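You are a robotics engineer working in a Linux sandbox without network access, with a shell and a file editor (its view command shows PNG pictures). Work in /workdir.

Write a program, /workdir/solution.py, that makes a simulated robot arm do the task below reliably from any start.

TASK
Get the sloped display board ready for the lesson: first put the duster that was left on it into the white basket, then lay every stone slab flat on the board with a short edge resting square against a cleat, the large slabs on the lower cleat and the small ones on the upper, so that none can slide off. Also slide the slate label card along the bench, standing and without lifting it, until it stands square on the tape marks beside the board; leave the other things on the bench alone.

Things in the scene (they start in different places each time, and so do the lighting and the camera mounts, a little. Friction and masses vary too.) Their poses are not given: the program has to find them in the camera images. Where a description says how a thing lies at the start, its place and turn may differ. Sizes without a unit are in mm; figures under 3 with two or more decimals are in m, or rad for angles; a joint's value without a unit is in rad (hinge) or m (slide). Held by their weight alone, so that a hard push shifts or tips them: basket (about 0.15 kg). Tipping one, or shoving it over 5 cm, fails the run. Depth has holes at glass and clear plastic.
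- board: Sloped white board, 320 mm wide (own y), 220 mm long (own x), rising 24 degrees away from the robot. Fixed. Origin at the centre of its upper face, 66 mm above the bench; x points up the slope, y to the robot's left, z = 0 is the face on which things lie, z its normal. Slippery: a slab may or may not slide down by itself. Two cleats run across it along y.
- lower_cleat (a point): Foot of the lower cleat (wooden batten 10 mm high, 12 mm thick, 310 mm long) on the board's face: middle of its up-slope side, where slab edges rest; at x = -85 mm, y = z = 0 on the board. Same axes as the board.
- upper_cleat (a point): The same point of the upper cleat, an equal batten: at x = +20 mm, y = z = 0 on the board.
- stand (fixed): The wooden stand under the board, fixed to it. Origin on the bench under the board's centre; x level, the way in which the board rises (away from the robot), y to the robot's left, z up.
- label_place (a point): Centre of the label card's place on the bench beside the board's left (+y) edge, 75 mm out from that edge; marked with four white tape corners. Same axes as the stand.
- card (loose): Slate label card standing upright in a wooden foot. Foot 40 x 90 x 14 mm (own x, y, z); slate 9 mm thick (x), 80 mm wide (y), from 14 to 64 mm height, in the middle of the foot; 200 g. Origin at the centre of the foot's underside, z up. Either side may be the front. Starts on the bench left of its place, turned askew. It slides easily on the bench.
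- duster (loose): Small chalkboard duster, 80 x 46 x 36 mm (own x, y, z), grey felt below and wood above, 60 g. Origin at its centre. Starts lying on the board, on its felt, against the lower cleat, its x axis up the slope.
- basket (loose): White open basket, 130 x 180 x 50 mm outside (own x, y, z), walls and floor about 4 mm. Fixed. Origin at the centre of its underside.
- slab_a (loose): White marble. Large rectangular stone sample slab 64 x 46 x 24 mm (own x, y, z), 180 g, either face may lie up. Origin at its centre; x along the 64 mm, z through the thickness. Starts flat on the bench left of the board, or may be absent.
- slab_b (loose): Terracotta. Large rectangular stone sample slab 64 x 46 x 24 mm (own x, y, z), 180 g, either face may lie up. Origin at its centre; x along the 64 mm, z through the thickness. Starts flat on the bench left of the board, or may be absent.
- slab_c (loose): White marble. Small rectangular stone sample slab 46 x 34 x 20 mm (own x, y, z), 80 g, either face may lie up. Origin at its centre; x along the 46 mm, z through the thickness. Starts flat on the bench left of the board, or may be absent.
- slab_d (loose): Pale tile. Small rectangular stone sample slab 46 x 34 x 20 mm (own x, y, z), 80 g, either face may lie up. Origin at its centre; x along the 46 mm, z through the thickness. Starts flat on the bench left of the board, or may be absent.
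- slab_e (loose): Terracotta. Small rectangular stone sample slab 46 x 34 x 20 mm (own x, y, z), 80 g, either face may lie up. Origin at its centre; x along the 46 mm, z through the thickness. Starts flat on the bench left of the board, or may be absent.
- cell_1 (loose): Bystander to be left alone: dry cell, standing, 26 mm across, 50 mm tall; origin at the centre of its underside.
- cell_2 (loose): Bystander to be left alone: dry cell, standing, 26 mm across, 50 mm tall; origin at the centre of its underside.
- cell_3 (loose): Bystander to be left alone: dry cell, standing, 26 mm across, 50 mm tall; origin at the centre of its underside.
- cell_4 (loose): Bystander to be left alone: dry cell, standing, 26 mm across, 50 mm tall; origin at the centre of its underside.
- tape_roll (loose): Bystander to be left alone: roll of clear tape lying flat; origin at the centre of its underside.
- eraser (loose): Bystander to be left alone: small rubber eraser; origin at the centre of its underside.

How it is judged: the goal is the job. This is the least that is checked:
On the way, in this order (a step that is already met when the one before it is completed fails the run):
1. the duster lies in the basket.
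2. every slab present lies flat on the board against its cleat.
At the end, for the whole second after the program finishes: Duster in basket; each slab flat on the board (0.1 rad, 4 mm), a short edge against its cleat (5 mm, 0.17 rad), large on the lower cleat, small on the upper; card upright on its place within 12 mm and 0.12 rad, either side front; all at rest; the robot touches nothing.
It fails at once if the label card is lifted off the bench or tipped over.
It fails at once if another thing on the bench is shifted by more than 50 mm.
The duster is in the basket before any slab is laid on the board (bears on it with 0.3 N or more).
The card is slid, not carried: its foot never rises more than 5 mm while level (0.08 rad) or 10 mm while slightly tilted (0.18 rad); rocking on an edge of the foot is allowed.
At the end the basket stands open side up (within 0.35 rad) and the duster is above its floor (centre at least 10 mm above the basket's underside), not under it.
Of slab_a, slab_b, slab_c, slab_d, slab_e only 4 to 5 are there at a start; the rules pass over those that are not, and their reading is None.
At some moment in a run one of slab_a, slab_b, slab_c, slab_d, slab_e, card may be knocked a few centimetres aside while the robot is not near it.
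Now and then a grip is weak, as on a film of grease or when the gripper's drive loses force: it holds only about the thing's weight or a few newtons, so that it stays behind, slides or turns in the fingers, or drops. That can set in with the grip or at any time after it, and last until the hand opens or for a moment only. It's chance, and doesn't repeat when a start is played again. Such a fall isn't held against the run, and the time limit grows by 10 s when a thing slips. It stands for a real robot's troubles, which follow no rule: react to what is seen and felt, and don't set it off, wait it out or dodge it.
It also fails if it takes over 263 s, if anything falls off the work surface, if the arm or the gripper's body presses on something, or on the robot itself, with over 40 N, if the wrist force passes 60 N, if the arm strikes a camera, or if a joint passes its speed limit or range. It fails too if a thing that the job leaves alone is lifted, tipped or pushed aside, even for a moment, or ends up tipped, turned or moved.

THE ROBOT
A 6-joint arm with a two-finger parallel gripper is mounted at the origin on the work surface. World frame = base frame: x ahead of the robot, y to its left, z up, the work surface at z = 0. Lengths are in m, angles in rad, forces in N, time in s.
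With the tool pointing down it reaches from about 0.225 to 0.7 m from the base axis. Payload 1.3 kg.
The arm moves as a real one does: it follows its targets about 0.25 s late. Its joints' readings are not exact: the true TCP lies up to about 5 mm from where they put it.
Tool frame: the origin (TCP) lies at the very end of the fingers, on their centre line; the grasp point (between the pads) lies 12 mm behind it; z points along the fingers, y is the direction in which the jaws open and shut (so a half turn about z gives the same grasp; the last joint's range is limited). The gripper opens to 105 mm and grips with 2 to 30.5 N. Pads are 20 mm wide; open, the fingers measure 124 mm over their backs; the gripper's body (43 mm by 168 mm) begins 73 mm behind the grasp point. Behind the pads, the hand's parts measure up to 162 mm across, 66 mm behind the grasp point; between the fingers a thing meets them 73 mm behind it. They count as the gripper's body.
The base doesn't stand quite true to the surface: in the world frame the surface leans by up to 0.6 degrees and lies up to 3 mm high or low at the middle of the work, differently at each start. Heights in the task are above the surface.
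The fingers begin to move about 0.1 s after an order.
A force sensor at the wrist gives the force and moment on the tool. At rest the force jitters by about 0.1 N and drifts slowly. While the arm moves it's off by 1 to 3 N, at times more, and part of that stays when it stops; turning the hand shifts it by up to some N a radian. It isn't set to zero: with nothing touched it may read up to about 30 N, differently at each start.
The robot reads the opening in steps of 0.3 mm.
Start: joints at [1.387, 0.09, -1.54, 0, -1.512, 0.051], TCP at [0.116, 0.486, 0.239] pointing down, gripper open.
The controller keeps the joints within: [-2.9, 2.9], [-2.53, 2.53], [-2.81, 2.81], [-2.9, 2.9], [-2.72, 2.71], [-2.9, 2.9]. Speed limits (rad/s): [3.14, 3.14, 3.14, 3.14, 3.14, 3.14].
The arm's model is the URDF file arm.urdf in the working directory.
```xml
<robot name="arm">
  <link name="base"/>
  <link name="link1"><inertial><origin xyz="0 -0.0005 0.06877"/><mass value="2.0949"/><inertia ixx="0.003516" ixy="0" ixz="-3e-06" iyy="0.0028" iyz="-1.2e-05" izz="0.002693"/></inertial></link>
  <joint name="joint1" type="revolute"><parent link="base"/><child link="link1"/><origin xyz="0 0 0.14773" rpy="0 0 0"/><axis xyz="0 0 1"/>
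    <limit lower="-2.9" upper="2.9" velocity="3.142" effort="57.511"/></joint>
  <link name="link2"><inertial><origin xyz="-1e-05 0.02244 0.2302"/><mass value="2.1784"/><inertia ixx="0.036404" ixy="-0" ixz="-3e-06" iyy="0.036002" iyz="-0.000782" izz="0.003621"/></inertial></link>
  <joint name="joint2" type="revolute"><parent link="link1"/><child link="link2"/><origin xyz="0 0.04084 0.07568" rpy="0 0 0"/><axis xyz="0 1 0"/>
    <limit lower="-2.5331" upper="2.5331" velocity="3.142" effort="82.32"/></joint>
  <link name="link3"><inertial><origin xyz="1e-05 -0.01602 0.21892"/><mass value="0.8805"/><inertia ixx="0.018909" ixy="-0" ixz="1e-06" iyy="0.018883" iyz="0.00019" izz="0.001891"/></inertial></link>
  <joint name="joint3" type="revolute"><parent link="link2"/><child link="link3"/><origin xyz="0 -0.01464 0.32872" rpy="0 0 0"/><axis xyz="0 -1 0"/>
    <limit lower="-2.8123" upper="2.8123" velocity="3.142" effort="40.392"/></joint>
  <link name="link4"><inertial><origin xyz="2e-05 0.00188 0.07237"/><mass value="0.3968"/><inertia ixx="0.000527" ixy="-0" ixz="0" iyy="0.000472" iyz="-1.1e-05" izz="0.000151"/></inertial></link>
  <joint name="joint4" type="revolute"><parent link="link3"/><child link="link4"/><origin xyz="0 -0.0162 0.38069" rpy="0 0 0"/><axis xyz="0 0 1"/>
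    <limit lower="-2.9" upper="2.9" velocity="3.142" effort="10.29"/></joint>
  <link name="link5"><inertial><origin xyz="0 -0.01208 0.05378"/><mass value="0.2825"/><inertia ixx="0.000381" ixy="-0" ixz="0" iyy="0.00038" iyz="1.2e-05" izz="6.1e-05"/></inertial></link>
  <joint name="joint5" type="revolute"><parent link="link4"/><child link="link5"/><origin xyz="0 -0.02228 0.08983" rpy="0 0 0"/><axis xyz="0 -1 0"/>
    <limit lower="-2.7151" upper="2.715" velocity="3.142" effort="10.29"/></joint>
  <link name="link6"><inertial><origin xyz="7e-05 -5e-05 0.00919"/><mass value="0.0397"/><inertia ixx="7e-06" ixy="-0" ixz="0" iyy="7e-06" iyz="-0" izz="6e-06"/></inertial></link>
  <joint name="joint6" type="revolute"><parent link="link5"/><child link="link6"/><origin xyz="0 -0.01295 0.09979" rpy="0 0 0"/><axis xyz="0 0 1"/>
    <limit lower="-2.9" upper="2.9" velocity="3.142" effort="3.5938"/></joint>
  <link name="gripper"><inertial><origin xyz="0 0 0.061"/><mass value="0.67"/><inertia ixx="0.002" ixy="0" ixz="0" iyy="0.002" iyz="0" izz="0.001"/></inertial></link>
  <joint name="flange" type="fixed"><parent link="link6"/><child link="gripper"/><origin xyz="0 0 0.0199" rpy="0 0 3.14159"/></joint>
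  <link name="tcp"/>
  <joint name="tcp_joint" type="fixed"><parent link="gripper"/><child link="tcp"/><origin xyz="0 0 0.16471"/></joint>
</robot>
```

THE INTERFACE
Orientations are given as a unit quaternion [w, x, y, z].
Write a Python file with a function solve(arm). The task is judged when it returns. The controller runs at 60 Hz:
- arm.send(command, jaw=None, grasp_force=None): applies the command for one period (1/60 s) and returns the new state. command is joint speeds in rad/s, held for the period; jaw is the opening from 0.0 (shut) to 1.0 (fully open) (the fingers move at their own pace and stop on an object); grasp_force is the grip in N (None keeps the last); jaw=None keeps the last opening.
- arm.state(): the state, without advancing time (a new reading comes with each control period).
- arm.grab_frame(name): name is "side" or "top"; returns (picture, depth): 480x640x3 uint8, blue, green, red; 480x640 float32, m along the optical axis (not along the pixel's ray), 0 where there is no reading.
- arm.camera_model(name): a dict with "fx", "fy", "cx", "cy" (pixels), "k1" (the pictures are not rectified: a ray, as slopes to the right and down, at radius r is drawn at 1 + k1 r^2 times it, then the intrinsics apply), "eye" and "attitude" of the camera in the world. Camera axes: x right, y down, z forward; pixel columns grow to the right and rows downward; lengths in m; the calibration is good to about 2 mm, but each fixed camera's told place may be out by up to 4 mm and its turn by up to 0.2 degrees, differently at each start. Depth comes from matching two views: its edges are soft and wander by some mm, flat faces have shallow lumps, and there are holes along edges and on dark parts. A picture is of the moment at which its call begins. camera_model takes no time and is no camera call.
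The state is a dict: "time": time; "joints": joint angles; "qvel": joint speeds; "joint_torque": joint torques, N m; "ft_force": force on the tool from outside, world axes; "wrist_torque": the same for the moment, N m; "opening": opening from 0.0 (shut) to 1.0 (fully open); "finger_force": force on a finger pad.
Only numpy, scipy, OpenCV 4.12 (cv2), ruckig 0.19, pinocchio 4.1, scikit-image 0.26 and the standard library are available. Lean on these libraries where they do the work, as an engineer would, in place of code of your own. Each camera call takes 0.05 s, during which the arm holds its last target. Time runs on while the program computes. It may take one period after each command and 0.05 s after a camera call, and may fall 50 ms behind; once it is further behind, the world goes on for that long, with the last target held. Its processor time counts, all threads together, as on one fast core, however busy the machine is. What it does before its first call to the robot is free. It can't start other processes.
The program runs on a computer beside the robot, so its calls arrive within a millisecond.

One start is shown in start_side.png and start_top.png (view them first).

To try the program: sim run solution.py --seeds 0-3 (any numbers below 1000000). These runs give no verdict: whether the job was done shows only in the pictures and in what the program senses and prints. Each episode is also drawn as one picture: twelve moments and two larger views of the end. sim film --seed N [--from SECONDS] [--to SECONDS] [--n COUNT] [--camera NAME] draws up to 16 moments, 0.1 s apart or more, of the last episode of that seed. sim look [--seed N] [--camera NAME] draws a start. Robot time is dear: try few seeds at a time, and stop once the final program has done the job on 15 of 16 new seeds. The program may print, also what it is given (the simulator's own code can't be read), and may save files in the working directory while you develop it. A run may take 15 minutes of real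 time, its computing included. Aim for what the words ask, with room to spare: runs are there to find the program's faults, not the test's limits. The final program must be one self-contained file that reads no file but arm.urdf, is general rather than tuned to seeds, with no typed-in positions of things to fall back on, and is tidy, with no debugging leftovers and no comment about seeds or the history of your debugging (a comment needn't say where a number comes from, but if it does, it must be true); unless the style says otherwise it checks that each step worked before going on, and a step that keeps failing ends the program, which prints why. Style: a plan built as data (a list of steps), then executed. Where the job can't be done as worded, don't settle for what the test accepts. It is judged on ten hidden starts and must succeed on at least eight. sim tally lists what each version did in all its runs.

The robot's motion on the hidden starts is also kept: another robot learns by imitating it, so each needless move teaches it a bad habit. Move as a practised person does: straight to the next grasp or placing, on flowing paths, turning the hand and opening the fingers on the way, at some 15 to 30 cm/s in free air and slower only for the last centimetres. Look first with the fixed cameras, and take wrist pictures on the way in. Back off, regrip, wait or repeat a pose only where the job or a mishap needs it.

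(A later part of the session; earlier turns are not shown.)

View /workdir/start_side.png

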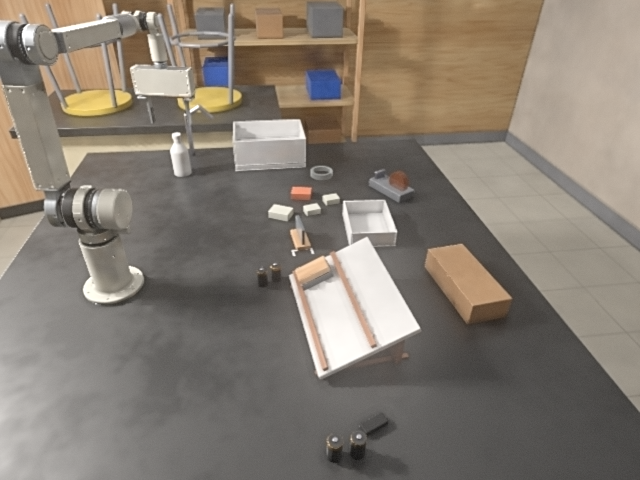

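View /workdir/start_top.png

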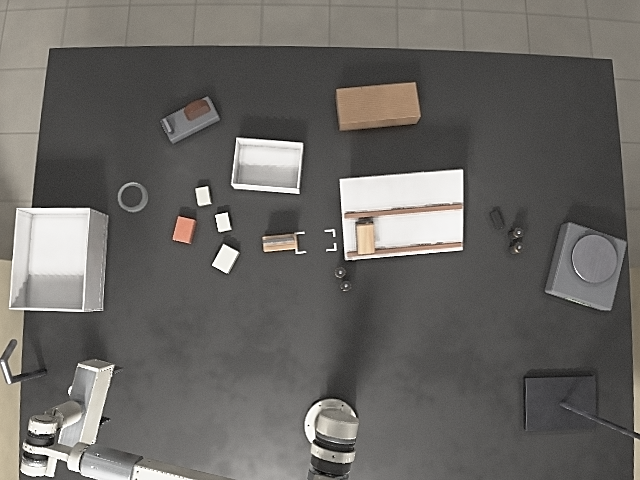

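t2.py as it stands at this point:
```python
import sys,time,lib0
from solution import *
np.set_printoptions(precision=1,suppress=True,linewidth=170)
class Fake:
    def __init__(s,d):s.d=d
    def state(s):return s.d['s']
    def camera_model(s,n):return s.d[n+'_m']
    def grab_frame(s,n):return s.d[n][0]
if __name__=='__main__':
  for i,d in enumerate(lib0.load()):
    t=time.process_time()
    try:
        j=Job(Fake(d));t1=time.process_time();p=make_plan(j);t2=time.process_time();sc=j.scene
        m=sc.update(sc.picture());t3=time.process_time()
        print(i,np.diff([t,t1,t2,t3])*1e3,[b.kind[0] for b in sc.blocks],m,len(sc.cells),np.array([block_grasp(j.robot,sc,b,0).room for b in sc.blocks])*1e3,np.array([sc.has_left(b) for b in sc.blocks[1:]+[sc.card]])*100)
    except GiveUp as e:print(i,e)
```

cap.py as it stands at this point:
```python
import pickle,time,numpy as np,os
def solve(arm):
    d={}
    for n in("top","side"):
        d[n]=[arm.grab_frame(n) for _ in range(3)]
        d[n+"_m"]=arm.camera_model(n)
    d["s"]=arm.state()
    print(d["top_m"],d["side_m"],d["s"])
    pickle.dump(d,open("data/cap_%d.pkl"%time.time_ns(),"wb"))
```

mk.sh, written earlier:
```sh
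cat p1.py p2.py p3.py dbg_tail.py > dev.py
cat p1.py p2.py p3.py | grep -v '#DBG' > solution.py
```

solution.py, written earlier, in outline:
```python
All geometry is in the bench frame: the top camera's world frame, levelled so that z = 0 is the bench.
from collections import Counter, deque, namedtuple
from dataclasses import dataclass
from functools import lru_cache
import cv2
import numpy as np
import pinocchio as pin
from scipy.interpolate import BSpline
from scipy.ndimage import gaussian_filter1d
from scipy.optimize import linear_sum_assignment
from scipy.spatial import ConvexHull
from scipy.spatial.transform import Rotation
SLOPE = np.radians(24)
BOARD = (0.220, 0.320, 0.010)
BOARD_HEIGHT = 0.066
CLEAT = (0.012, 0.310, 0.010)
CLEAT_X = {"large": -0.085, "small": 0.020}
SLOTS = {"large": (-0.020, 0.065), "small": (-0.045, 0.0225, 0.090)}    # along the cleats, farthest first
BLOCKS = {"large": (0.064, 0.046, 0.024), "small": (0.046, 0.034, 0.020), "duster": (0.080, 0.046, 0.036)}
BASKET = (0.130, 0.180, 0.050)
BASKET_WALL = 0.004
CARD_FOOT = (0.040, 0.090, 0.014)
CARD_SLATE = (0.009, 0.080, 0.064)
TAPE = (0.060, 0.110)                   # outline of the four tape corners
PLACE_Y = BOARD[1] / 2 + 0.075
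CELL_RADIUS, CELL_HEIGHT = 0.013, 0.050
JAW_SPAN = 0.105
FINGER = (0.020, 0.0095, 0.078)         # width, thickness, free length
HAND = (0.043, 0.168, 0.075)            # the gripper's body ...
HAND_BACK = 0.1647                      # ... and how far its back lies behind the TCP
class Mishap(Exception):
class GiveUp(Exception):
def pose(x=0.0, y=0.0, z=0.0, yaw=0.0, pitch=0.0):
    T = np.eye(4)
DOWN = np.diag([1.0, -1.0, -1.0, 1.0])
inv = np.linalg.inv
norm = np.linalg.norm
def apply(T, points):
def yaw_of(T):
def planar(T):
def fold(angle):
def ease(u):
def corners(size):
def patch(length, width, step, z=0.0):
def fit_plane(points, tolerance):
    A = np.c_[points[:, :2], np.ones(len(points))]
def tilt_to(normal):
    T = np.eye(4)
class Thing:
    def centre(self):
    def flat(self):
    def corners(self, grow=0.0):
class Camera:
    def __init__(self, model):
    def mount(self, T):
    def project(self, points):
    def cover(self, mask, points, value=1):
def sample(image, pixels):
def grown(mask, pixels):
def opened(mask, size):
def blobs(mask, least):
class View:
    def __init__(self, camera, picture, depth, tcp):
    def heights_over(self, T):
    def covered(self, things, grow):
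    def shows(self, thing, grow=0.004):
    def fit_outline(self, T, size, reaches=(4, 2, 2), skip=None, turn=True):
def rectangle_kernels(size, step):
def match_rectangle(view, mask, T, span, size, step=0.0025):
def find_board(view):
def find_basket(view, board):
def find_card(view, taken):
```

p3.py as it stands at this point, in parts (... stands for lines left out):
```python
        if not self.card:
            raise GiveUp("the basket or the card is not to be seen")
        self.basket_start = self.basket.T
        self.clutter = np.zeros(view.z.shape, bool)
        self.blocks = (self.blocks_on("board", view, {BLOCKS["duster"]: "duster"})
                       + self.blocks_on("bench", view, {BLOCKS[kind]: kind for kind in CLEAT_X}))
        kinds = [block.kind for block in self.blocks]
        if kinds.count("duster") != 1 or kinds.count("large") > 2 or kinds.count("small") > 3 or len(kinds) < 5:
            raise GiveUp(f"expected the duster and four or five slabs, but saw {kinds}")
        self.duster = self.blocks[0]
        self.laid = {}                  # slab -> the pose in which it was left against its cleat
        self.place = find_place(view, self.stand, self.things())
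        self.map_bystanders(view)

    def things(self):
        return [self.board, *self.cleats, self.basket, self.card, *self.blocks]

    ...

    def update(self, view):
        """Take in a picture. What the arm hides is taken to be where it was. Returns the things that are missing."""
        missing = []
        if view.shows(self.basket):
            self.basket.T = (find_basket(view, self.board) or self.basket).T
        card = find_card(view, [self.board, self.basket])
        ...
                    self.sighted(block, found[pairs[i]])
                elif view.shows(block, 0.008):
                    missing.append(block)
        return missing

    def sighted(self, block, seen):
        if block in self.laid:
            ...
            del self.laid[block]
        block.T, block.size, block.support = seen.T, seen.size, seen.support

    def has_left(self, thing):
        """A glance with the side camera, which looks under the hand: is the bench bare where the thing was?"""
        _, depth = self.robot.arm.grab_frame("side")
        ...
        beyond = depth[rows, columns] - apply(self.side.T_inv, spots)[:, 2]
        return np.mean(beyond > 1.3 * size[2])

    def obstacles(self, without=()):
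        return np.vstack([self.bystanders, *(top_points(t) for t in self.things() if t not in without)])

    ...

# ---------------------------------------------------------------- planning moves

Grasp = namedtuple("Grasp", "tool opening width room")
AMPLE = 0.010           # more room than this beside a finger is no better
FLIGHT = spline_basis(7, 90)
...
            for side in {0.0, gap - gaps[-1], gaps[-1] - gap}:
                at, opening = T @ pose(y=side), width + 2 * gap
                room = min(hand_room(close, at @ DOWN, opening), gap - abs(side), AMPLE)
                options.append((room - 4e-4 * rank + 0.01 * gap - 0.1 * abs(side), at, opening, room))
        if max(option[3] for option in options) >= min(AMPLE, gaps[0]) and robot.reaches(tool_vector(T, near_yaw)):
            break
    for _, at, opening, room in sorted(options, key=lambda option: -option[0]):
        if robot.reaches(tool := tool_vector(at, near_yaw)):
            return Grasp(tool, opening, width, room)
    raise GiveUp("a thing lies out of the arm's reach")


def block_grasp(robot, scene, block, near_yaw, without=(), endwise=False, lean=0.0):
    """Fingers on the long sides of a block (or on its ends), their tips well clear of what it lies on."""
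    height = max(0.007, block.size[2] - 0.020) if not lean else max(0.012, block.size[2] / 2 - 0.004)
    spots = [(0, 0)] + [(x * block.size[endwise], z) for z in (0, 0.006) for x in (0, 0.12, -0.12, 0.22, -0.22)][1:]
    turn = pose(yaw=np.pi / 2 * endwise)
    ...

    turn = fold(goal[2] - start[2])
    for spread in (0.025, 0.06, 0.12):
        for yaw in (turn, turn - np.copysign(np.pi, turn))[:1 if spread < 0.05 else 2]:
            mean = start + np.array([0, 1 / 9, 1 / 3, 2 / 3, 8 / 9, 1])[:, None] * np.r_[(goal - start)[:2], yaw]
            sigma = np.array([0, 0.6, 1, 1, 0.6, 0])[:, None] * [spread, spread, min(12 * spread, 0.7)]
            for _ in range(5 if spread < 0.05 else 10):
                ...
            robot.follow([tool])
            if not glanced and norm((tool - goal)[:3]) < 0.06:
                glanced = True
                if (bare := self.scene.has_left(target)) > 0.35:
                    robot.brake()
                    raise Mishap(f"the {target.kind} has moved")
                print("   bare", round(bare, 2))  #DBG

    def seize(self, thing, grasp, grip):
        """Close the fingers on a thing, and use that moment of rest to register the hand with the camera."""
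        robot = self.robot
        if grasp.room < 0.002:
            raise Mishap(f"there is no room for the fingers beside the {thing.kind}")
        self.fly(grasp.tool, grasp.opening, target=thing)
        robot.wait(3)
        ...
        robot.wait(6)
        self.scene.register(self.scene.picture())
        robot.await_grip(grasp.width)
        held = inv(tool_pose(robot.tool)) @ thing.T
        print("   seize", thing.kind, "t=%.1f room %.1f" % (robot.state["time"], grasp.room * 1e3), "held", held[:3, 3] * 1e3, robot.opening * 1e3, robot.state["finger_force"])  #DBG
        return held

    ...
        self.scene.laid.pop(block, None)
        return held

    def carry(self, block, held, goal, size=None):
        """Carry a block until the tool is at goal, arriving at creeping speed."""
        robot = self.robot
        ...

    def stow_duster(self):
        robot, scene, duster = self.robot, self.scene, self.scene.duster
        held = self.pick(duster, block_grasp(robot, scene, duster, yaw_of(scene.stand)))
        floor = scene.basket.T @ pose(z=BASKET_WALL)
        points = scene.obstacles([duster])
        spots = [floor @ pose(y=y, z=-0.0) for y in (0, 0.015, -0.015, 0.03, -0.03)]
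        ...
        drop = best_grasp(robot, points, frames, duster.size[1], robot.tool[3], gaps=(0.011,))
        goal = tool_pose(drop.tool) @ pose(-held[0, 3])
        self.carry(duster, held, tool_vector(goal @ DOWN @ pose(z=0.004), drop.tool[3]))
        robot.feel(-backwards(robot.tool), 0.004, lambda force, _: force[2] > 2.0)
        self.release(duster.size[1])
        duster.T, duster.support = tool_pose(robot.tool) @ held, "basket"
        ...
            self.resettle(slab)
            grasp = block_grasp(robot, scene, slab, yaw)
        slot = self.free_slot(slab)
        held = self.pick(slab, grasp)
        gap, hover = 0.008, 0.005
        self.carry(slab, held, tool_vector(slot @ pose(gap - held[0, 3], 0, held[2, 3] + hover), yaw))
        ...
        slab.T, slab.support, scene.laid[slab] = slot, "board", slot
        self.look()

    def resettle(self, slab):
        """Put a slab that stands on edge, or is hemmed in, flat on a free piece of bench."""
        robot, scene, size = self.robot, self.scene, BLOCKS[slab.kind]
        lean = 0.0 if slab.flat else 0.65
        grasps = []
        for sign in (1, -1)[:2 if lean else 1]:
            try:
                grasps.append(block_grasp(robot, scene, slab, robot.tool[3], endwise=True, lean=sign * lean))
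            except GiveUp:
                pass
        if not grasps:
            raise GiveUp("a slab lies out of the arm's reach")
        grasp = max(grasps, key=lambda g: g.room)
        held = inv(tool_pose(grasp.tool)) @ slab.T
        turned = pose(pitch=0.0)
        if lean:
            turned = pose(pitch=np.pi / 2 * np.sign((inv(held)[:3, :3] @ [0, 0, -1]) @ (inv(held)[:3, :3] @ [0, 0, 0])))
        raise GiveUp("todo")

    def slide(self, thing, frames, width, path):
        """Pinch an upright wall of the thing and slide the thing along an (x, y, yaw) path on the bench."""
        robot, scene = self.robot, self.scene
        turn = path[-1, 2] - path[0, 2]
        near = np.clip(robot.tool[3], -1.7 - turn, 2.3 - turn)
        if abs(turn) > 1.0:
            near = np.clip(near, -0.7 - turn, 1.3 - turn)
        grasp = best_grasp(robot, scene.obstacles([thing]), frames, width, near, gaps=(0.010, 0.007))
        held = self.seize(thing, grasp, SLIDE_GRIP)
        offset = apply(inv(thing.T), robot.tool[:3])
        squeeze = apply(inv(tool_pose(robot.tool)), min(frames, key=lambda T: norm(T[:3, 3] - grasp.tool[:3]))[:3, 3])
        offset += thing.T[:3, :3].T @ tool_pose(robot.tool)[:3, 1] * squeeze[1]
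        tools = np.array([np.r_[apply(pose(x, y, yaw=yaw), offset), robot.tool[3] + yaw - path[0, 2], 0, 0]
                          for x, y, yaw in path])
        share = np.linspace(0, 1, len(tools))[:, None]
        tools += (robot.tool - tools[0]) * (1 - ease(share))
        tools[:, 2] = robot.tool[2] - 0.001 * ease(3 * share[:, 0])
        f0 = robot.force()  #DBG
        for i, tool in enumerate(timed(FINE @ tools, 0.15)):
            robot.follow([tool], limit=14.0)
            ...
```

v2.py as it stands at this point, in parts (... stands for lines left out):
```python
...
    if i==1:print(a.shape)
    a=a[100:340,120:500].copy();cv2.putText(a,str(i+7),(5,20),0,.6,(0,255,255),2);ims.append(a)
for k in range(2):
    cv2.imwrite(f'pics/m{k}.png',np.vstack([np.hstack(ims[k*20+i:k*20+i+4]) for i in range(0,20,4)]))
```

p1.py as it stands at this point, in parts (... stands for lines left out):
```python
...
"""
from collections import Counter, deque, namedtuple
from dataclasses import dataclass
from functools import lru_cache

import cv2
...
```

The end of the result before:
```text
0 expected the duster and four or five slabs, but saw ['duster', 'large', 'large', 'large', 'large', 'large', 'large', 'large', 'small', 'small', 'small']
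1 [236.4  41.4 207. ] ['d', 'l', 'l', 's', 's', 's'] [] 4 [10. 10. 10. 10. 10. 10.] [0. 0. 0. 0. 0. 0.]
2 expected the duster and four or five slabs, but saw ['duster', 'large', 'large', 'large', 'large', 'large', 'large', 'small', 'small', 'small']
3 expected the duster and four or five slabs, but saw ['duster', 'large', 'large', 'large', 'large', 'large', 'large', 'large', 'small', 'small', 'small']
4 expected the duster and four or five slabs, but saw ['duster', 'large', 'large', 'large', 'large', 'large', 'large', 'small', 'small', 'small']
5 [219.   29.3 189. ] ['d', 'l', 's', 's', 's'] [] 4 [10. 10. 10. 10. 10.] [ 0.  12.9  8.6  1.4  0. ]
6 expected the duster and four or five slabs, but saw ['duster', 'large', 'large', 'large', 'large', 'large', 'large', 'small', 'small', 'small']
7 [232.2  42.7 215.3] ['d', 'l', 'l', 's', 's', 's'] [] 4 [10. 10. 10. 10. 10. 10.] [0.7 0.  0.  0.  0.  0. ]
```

```bash
cd /workdir; cat > t3.py <<'E'
from t2 import *
import solution
f=solution.find_blocks
def g(*a):
    r=f(*a)
    for b in r:print(b.kind,b.T[:3,3]*1e3)
    return r
solution.find_blocks=g
for d in lib0.load()[:3:2]:
    try:Job(Fake(d))
    except GiveUp:print()
E
python3 t3.py; rm data/hand_* ; sim run cap.py --seeds 8-47 | tail -1; ls data | wc -l
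```

```text
duster [ 547.5 -226.5   48.4]
large [ 334.8 -742.6   27.2]
large [ 351.9 -680.6   27.3]
large [ 375.2 -609.5   27.4]
large [ 505.4 -647.3   27.7]
large [ 436.3 -621.7   27.7]
large [601.1 336.4   0. ]
large [353.1 380.8   0. ]
small [440.2 418.1   0. ]
small [450.8 252.    0. ]
small [520.3 425.6   0. ]

duster [ 424.6 -243.7   49. ]
large [ 335.1 -740.4   27. ]
large [ 349.8 -690.    27.3]
large [ 364.6 -612.7   27.3]
large [ 431.3 -623.6   27.1]
large [ 505.8 -645.    27.8]
large [599.2 306.7   0. ]
small [403.5 372.9   0. ]
small [423.3 259.9   0. ]
small [482.  434.7   0. ]

40 run
49
```

```bash
cd /workdir; python3 - <<'E'
s=open('/workdir/p3.py').read()
s=s.replace('''        self.clutter = np.zeros(view.z.shape, bool)
        self.blocks = (self.blocks_on("board", view, {BLOCKS["duster"]: "duster"})
                       + self.blocks_on("bench", view, {BLOCKS[kind]: kind for kind in CLEAT_X}))
''','''        self.clutter = cv2.transform(view.points, inv(self.stand)[1:2]) < 0     # slabs start left of the board
        slabs = self.blocks_on("bench", view, {BLOCKS[kind]: kind for kind in CLEAT_X})
        self.blocks = self.blocks_on("board", view, {BLOCKS["duster"]: "duster"})
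        self.blocks += [slab for slab in slabs if slab.T[2, 3] < 0.003]
''')
open('/workdir/p3.py','w').write(s)
E
sh mk.sh; export OMP_NUM_THREADS=1 OPENBLAS_NUM_THREADS=1; python3 t2.py
```

```text
0 [233.9  39.7 193.8] ['d', 'l', 'l', 's', 's', 's'] [] 4 [10. 10. 10. 10. 10. 10.] [16.4 33.6 18.6 30.  61.4  0. ]
1 [220.9  40.  203.9] ['d', 'l', 'l', 's', 's', 's'] [] 4 [10. 10. 10. 10. 10. 10.] [0. 0. 0. 0. 0. 0.]
2 [198.3  27.3 173.4] ['d', 'l', 's', 's', 's'] [] 4 [10. 10. 10. 10. 10.] [ 4.3  7.1  7.1 15.7  0. ]
3 [214.4  38.5 174. ] ['d', 'l', 'l', 's', 's', 's'] [] 5 [10. 10. 10. 10. 10. 10.] [47.9 28.6 58.6 41.4 47.1  5.9]
4 [208.3  39.5 193.1] ['d', 'l', 'l', 's', 's', 's'] [] 4 [10. 10. 10. 10. 10. 10.] [0.  6.4 0.  0.  1.4 0. ]
5 [205.9  28.1 187.9] ['d', 'l', 's', 's', 's'] [] 4 [10. 10. 10. 10. 10.] [ 0.  12.9  8.6  1.4  0. ]
6 [212.1  36.8 203.3] ['d', 'l', 'l', 's', 's', 's'] [] 5 [10. 10. 10. 10. 10. 10.] [0. 0. 0. 0. 0. 0.]
7 [203.9  38.1 200.9] ['d', 'l', 'l', 's', 's', 's'] [] 4 [10. 10. 10. 10. 10. 10.] [0.7 0.  0.  0.  0.  0. ]
8 [206.9  48.4 180.5] ['d', 'l', 'l', 's', 's', 's'] [] 5 [10.  10.   8.5 10.   9.1 10. ] [ 7.9  5.  41.4 14.3  5.7  5.9]
9 [186.3  26.7 164.4] ['d', 'l', 'l', 's', 's'] [] 5 [10. 10. 10. 10. 10.] [0. 0. 0. 0. 0.]
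10 [185.   25.5 149.1] ['d', 'l', 's', 's', 's'] [] 4 [10. 10. 10. 10. 10.] [0. 0. 0. 0. 0.]
11 [202.4  30.  172.6] ['d', 'l', 's', 's', 's'] [] 4 [10. 10. 10. 10. 10.] [11.4 18.6 18.6  4.3  0. ]
12 [185.2  27.  159.6] ['d', 'l', 's', 's', 's'] [] 6 [10. 10. 10. 10. 10.] [37.9 61.4 14.3 64.3  0. ]
13 [200.1  27.1 168.8] ['d', 'l', 's', 's', 's'] [] 6 [10. 10. 10. 10. 10.] [0. 0. 0. 0. 0.]
14 [203.8  36.5 171.7] ['d', 'l', 'l', 's', 's', 's'] [] 4 [10. 10. 10. 10. 10. 10.] [29.3 21.4 47.1 67.1 55.7  0. ]
15 [219.9  39.2 187.9] ['d', 'l', 'l', 's', 's', 's'] [] 4 [10. 10. 10. 10. 10. 10.] [17.1 27.1 68.6 55.7 20.  23.5]
16 [219.4  26.2 178.9] ['d', 'l', 'l', 's', 's'] [] 4 [10. 10. 10. 10. 10.] [0. 0. 0. 0. 0.]
17 [194.7  30.1 162.7] ['d', 'l', 's', 's', 's'] [] 4 [10.  10.  10.   9.6 10. ] [0.  7.1 0.  0.  0. ]
18 [197.7  38.9 165.2] ['d', 'l', 'l', 's', 's', 's'] [] 5 [10. 10. 10. 10. 10. 10.] [0. 0. 0. 0. 0. 0.]
19 [211.4  43.4 184.7] ['d', 'l', 'l', 's', 's', 's'] [] 4 [10.  10.  10.  10.  10.   9.7] [ 7.9 11.4 25.7 22.9  0.   0. ]
20 [209.7  39.6 180.5] ['d', 'l', 'l', 's', 's', 's'] [] 4 [10. 10. 10. 10. 10. 10.] [ 0.  25.  12.9 10.   0.   0. ]
21 [228.8  40.7 188.9] ['d', 'l', 'l', 's', 's', 's'] [] 4 [10. 10. 10. 10. 10. 10.] [0.7 0.7 0.  0.  0.  0. ]
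22 [223.8  41.1 204. ] ['d', 'l', 'l', 's', 's', 's'] [] 4 [10. 10. 10. 10. 10. 10.] [40.7 73.6 95.7 88.6 42.9  0. ]
23 [201.7  26.1 167.2] ['d', 'l', 'l', 's', 's'] [] 4 [10. 10. 10. 10. 10.] [22.9 13.6 25.7 12.9  0. ]
24 [195.9  27.5 182.2] ['d', 'l', 'l', 's', 's'] [] 4 [10. 10. 10. 10. 10.] [30.  37.1 80.  41.4  0. ]
25 [190.6  26.2 158.2] ['d', 'l', 'l', 's', 's'] [] 5 [10. 10. 10. 10. 10.] [2.9 0.  0.  0.  0. ]
26 [206.8  37.4 181.9] ['d', 'l', 'l', 's', 's', 's'] [] 4 [10. 10. 10. 10. 10. 10.] [ 0.   0.  12.9  0.   0.   0. ]
27 [208.3  38.2 193.9] ['d', 'l', 'l', 's', 's', 's'] [] 4 [10. 10. 10. 10. 10. 10.] [0. 0. 0. 0. 0. 0.]
28 [209.   39.5 181. ] ['d', 'l', 'l', 's', 's', 's'] [] 4 [10. 10. 10. 10. 10. 10.] [29.3  8.6 18.6 15.7 14.3  0. ]
29 [197.1  27.  164.9] ['d', 'l', 's', 's', 's'] [] 4 [10. 10. 10. 10. 10.] [10.  20.  30.  22.9  0. ]
30 [209.4  29.2 166.5] ['d', 'l', 'l', 's', 's'] [] 5 [10. 10. 10. 10. 10.] [ 0.   2.9  0.  18.6  0. ]
31 [219.1  31.7 198.1] ['d', 'l', 'l', 's', 's'] [] 4 [10.  10.  10.  10.   9.6] [0. 0. 0. 0. 0.]
32 [253.7  41.6 181.4] ['d', 'l', 'l', 's', 's', 's'] [] 4 [10. 10. 10. 10. 10. 10.] [0.  0.  0.  0.  2.9 0. ]
33 [199.2  27.8 164. ] ['d', 'l', 's', 's', 's'] [] 4 [10. 10. 10. 10. 10.] [46.4 77.1 90.  81.4  0. ]
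34 [222.3  39.8 206.8] ['d', 'l', 'l', 's', 's', 's'] [] 4 [10. 10. 10. 10. 10. 10.] [ 5.   4.3  4.3 51.4 25.7  0. ]
35 [210.9  26.6 183.9] ['d', 'l', 'l', 's', 's'] [] 4 [10. 10. 10. 10. 10.] [0. 0. 0. 0. 0.]
36 [221.9  40.7 200.5] ['d', 'l', 'l', 's', 's', 's'] [] 4 [10. 10. 10. 10. 10. 10.] [0.  0.  2.9 1.4 0.  0. ]
37 [230.9  38.8 199.4] ['d', 'l', 'l', 's', 's', 's'] [] 4 [10. 10. 10. 10. 10. 10.] [ 3.6  0.   7.1  0.  11.4  0. ]
38 [216.9  40.1 183.5] ['d', 'l', 'l', 's', 's', 's'] [] 4 [10. 10. 10. 10. 10. 10.] [23.6 62.9 67.1  5.7 61.4  0. ]
39 [244.8  39.7 199.6] ['d', 'l', 'l', 's', 's', 's'] [] 6 [10. 10. 10. 10. 10. 10.] [ 1.4  0.  18.6 10.   1.4  0. ]
40 [222.8  38.2 183.1] ['d', 'l', 'l', 's', 's', 's'] [] 4 [10. 10. 10. 10. 10. 10.] [3.6 0.  1.4 2.9 0.  0. ]
41 [212.9  38.7 198.5] ['d', 'l', 'l', 's', 's', 's'] [] 4 [10. 10. 10. 10. 10. 10.] [0.  0.  0.  2.9 0.  0. ]
42 [197.2  26.8 160.3] ['d', 'l', 's', 's', 's'] [] 4 [10. 10. 10. 10. 10.] [27.1  0.   7.1  0.   0. ]
43 [209.9  27.5 161.9] ['d', 'l', 's', 's', 's'] [] 6 [10. 10. 10. 10. 10.] [ 8.6  4.3 15.7 22.9  0. ]
44 [197.3  27.  178.3] ['d', 'l', 'l', 's', 's'] [] 5 [10. 10. 10. 10. 10.] [0. 0. 0. 0. 0.]
45 [203.9  27.2 166.8] ['d', 'l', 's', 's', 's'] [] 5 [10. 10. 10. 10. 10.] [3.6 0.  0.  1.4 0. ]
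46 [200.1  27.4 194.5] ['d', 'l', 'l', 's', 's'] [] 4 [10. 10. 10. 10. 10.] [0. 0. 0. 0. 0.]
47 [199.7  26.9 184. ] ['d', 'l', 'l', 's', 's'] [] 4 [10. 10. 10. 10. 10.] [16.4  3.6 38.6  8.6  0. ]
```

```bash
cd /workdir; python3 - <<'E'
s=open('/workdir/p3.py').read()
def rep(a,b):
    global s
    assert a in s,a
    s=s.replace(a,b)
def between(a,b,new):
    global s
    i=s.index(a);j=s.index(b,i);s=s[:i]+new+s[j:]
between("    def has_left","    def obstacles",'''    def side_depth(self):
        return cv2.medianBlur(self.robot.arm.grab_frame("side")[1], 3)

    def bare_share(self, thing):
        """How much of a thing's place the side camera, which looks in under the hand, now sees through."""
        size = (0, CARD_SLATE[1] - 0.016, 0.045) if thing is self.card else np.subtract(thing.size, [0.008, 0.008, 0.003])
        spots = apply(thing.T, patch(size[0], size[1], 0.004, size[2]))
        columns, rows = np.clip(np.round(self.side.project(spots)).astype(int), 0, [639, 479]).T
        before = np.maximum(self.side_before[rows, columns], apply(self.side.T_inv, spots)[:, 2] + 0.005)
        return np.mean(self.side_depth()[rows, columns] - before > 0.014)

''')
rep("        self.map_bystanders(view)\n","        self.map_bystanders(view)\n        self.side_before = self.side_depth()\n")
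rep("        missing = []\n","        missing, before = [], {thing: thing.centre for thing in self.things()}\n")
rep("        return missing\n","""        if any(norm(thing.centre - centre) > 0.008 for thing, centre in before.items() if thing.support == "bench"):
            self.side_before = self.side_depth()
        return missing
""")
rep("self.scene.has_left(target)) > 0.35","self.scene.bare_share(target)) > 0.25")
rep('"tool opening width room"','"tool frame opening width room"')
rep("0.1 * abs(side), at, opening, room))","0.1 * abs(side), at, opening, room, T))")
rep("for _, at, opening, room in sorted","for _, at, opening, room, T in sorted")
rep('''Grasp(tool, opening, width, room)
    raise GiveUp("a thing lies out of the arm's reach")''','''Grasp(tool, T, opening, width, room)
    return Grasp(None, None, 0.0, width, -np.inf)''')
rep("if not lean else max(0.012, block.size[2] / 2 - 0.004)","if not lean else block.size[2] / 2")
rep('''raise Mishap(f"there is no room for the fingers beside the {thing.kind}")''','''raise Mishap("it is out of reach, or there is no room for the fingers beside it")''')
rep('''        held = inv(tool_pose(robot.tool)) @ thing.T
        print''','''        to_tool = inv(tool_pose(robot.tool))
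        held = pose(y=-(to_tool @ grasp.frame)[1, 3]) @ to_tool @ thing.T
        self.scene.laid.pop(thing, None)
        print''')
rep('''"""Close the fingers on a thing, and use that moment of rest to register the hand with the camera."""''','''"""Grip a thing and return its pose in the hand. The moment of rest serves to register hand and camera."""''')
between("    def pick(","    def carry","")
rep("self.pick(duster, block_grasp(robot, scene, duster, yaw_of(scene.stand)))","self.seize(duster, block_grasp(robot, scene, duster, yaw_of(scene.stand)), BLOCK_GRIP)")
rep("self.pick(slab, grasp)","self.seize(slab, grasp, BLOCK_GRIP)")
rep("goal, size=None)","goal)")
between("        floor = scene.basket.T","        robot.feel(-backwards",'''        spots = [scene.basket.T @ pose(-held[0, 3], y, BASKET_WALL + held[2, 3] + 0.004)
                 for y in (0, 0.015, -0.015, 0.03, -0.03)]
        drop = best_grasp(robot, scene.obstacles([duster]), spots, duster.size[1], yaw_of(scene.stand), gaps=(0.010,))
        if drop.room < 0.002:
            raise GiveUp("there is no room for the hand over the basket")
        self.carry(duster, held, drop.tool)
''')
between("    def resettle","        share = np.linspace",'''    def resettle(self, slab):
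        """Take a slab that stands on edge, or is hemmed in, by its ends and put it flat on a free piece of bench."""
        robot, scene, size = self.robot, self.scene, BLOCKS[slab.kind]
        leans = [0.0] if slab.flat else [np.pi / 4, -np.pi / 4]
        lean, grasp = max(((lean, block_grasp(robot, scene, slab, robot.tool[3], endwise=True, lean=lean))
                           for lean in leans), key=lambda option: option[1].room)
        if grasp.room < 0.002:
            raise Mishap("the slab is out of reach, or there is no room for the fingers at its ends")
        middle = slab.T @ pose(z=slab.size[2] / 2, yaw=np.pi / 2)
        relative = pose(pitch=-2 * lean) @ inv(middle) @ tool_pose(grasp.tool)
        spots = patch(0.26, 0.6, 0.01) + [0.43, 0.12, 0]
        spots = spots[sample(scene.room_map([slab]), grid_pixels(spots)) > 0.06]
        spots = spots[np.argsort(norm(spots - slab.centre, axis=1))][:60:3]
        for spot, turn in product(spots, (0, 0.8, -0.8, 1.6, -1.6)):
            down = pose(spot[0], spot[1], size[2] / 2, yaw_of(middle) + turn)
            goal = tool_vector(pose(z=0.004) @ down @ relative @ DOWN, grasp.tool[3] + turn)
            if robot.reaches(goal) and hand_room(scene.obstacles([slab]), tool_pose(goal), grasp.opening) > 0.008:
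                break
        else:
            raise GiveUp("there is no free piece of bench on which to turn a slab")
        self.carry(slab, self.seize(slab, grasp, BLOCK_GRIP), goal)
        robot.wait(LAG_TICKS)
        self.release(grasp.width)
        slab.T = down @ pose(z=-size[2] / 2, yaw=np.pi / 2 * np.isclose(grasp.width, size[0]))
        slab.size, slab.support = size, "bench"

    def slide(self, thing, frames, width, path):
        """Pinch an upright wall of the thing and slide the thing along an (x, y, yaw) path on the bench."""
        robot, scene = self.robot, self.scene
        grasp = best_grasp(robot, scene.obstacles([thing]), frames, width, robot.tool[3], gaps=(0.010, 0.007))
        if grasp.tool is not None:
            wrist = np.arctan2(path[-1, 1], path[-1, 0]) - (grasp.tool[3] + path[-1, 2] - path[0, 2])
            grasp.tool[3] += np.pi * np.sign(wrist) * (abs(wrist) > WRIST_RANGE - 0.1)
        offset = inv(self.seize(thing, grasp, SLIDE_GRIP))[:3, 3]
        tools = np.array([np.r_[apply(pose(x, y, yaw=yaw), offset), robot.tool[3] + yaw - path[0, 2], 0, 0]
                          for x, y, yaw in path])
''')
rep("""        for yaw in (turn, turn - np.copysign(np.pi, turn))[:1 if spread < 0.05 else 2]:
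""","""        for yaw in (turn, turn - np.copysign(np.pi, turn))[:2 if abs(turn) > 1.15 and spread > 0.05 else 1]:
""")
open('/workdir/p3.py','w').write(s)
E
sed -i 's/^from functools import lru_cache/from functools import lru_cache\nfrom itertools import product/' p1.py
sh mk.sh; cat > t4.py <<'E'
from t2 import *
import solution
out=[]
for i,d in enumerate(lib0.load()):
    j=Job(Fake(d));sc=j.scene
    im=cv2.resize(d['top'][0][0],None,fx=2,fy=2,interpolation=cv2.INTER_CUBIC)
    def draw(t,c):cv2.polylines(im,[np.round((sc.top.project(t.corners()[:4])*2+.5)*8).astype('i4')],True,c,1,cv2.LINE_AA,3)
    for c in sc.cells:cv2.circle(im,tuple(np.round(sc.top.project(c+[0,0,.05])*2).astype(int)),10,(0,0,255))
    for b in sc.blocks[1:]:b.support='board';b.T=sc.face
    sc.duster.T=sc.basket.T;sc.duster.support='basket'
    def slide(thing,frames,w,path):
        g=best_grasp(j.robot,sc.obstacles([thing]),frames,w,0,gaps=(.01,.007))
        print('  ',thing.kind,'grasp room %.0f'%(g.room*1e3),'min room',room_around(sc.room_map([thing]),outline(thing.size,.003),path)[[0,-1]]*1e3,room_around(sc.room_map([thing]),outline(thing.size,.003),path).min()*1e3,end='')
        for p in path[::-5]:draw(Thing('',pose(*p[:2],yaw=p[2]),thing.size),(0,255,0) if thing.kind=='card' else (255,100,0))
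        thing.T=pose(*path[-1,:2],yaw=path[-1,2])
    j.slide=slide;j.look=lambda:0
    print(i,end=' ');t=time.process_time()
    try:j.clear_marks();j.slide_card();print(' off',planar(inv(sc.place)@sc.card.T)[:2]*1e3,'%.2fs'%(time.process_time()-t))
    except (GiveUp,Mishap) as e:print(e,'%.2fs'%(time.process_time()-t))
    im=im[220:660,380:820].copy();cv2.putText(im,str(i),(5,20),0,.7,(0,255,255),2);out.append(cv2.resize(im,(320,320),interpolation=cv2.INTER_AREA))
for k in range(2):cv2.imwrite(f'pics/m{k}.png',np.vstack([np.hstack(out[k*24+i:k*24+i+6]) for i in range(0,24,6)]))
E
export OMP_NUM_THREADS=1 OPENBLAS_NUM_THREADS=1; python3 t4.py
```

View /workdir/pics/m0.png

View /workdir/pics/m1.png

```text
0 easing the basket 42 mm aside, off the tape marks
   basket grasp room 10 min room [56.3 68.5] 56.3125   card grasp room 10 min room [65.5  9.8] 9.8125 off [0. 0.] 0.08s
1    card grasp room 10 min room [49.1 29.5] 29.500002 off [0. 0.] 0.05s
2    card grasp room 10 min room [46.2 29.2] 16.32384 off [-0. -0.] 0.06s
3    card grasp room 10 min room [77.7 29.3] 29.282076 off [0. 0.] 0.06s
4    card grasp room 10 min room [128.4  27.9] 27.937502 off [-0.  0.] 0.06s
5    card grasp room 10 min room [54.6 29. ] 29.000002 off [-0.  0.] 0.06s
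6    card grasp room 10 min room [66.5 29.1] 29.087114 off [ 0. -0.] 0.05s
7 the basket blocks the tape marks and would have to go more than 5 cm 0.02s
8    card grasp room 10 min room [148.8  29.2] 29.212114 off [0. 0.] 0.05s
9    card grasp room 10 min room [128.3  29.3] 29.250002 off [ 0. -0.] 0.05s
10    card grasp room 10 min room [47.1 29.1] 27.687502 off [0. 0.] 0.06s
11    card grasp room 10 min room [67.5  5.5] 5.4970937 off [ 3. -0.] 0.06s
12    card grasp room 10 min room [98.6 29.4] 29.437502 off [ 0. -0.] 0.06s
13    card grasp room 10 min room [93.8 29.3] 29.250002 off [0. 0.] 0.06s
14 the basket blocks the tape marks and would have to go more than 5 cm 0.02s
15    card grasp room 10 min room [41.8 29.1] 29.07287 off [ 0. -0.] 0.06s
16    card grasp room 10 min room [51.6 29.5] 29.523645 off [ 0. -0.] 0.06s
17    card grasp room 10 min room [74.9 29. ] 29.0 off [-0.  0.] 0.06s
18 easing the basket 40 mm aside, off the tape marks
   basket grasp room 10 min room [45.8 69.7] 45.812504   card grasp room 10 min room [39.7 10.6] 7.3125005 off [-0.  0.] 0.25s
19    card grasp room 10 min room [146.4  29. ] 29.000002 off [0. 0.] 0.06s
20 a thing that must be left alone stands on the tape marks 0.00s
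21    card grasp room 10 min room [71.1 29.1] 29.125 off [0. 0.] 0.06s
22    card grasp room 10 min room [30.6 29.3] 29.335175 off [0. 0.] 0.05s
23 easing the basket 40 mm aside, off the tape marks
   basket grasp room 10 min room [30.3 31.1] 30.309595   card grasp room 10 min room [84.2  7.8] 7.847482 off [-0.  0.] 0.07s
24    card grasp room 10 min room [61.8 30.6] 30.562502 off [ 0. -0.] 0.05s
25    card grasp room 10 min room [59.3 29.1] 29.125 off [0. 0.] 0.05s
26 easing the basket 41 mm aside, off the tape marks
   basket grasp room 10 min room [31.3 23.1] 23.07287   card grasp room 10 min room [142.2   9.6] 9.587112 off [0. 0.] 0.08s
27    card grasp room 10 min room [113.1  29.1] 29.062502 off [ 0. -0.] 0.05s
28    card grasp room 10 min room [57.6 29.4] 29.437502 off [0. 0.] 0.05s
29    card grasp room 10 min room [30.3 29. ] 25.1875 off [0. 0.] 0.05s
30    card grasp room 10 min room [89.9 29.4] 29.437502 off [0. 0.] 0.06s
31    card grasp room 10 min room [42.1 29.2] 29.161919 off [0. 0.] 0.06s
32    card grasp room 10 min room [115.8  29.1] 29.062502 off [0. 0.] 0.06s
33    card grasp room 10 min room [80.3 29.4] 29.447868 off [-0.  0.] 0.06s
34    card grasp room 10 min room [64.9  5.3] 5.2500005 off [-3.  0.] 0.06s
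35    card grasp room 10 min room [95.1 29.1] 29.110756 off [0. 0.] 0.06s
36 a thing that must be left alone stands on the tape marks 0.00s
37    card grasp room 10 min room [50.  29.3] 29.250002 off [ 0. -0.] 0.05s
38 the basket blocks the tape marks and would have to go more than 5 cm 0.02s
39    card grasp room 10 min room [91.5 29.1] 29.062502 off [ 0. -0.] 0.05s
40 easing the basket 41 mm aside, off the tape marks
   basket grasp room 10 min room [55.6 42.6] 42.58041   card grasp room 10 min room [96.4 10.6] 10.645212 off [-0.  0.] 0.08s
41    card grasp room 10 min room [28.8  4.9] 4.875 off [ 5. -1.] 0.06s
42    card grasp room 10 min room [136.6   8.2] 8.187501 off [ 0. -0.] 0.05s
43 the basket blocks the tape marks and would have to go more than 5 cm 0.01s
44    card grasp room 10 min room [65.9 29.1] 29.085176 off [ 0. -0.] 0.05s
45    card grasp room 10 min room [82.4 12.8] 12.822869 off [-0.  0.] 0.05s
46 easing the basket 34 mm aside, off the tape marks
   basket grasp room 10 min room [55.5 54.1] 54.0625   card grasp room 10 min room [29.1 12.7] 12.687501 off [ 0. -0.] 0.08s
47    card grasp room 10 min room [50.  15.7] 15.737905 off [0. 0.] 0.05s
```

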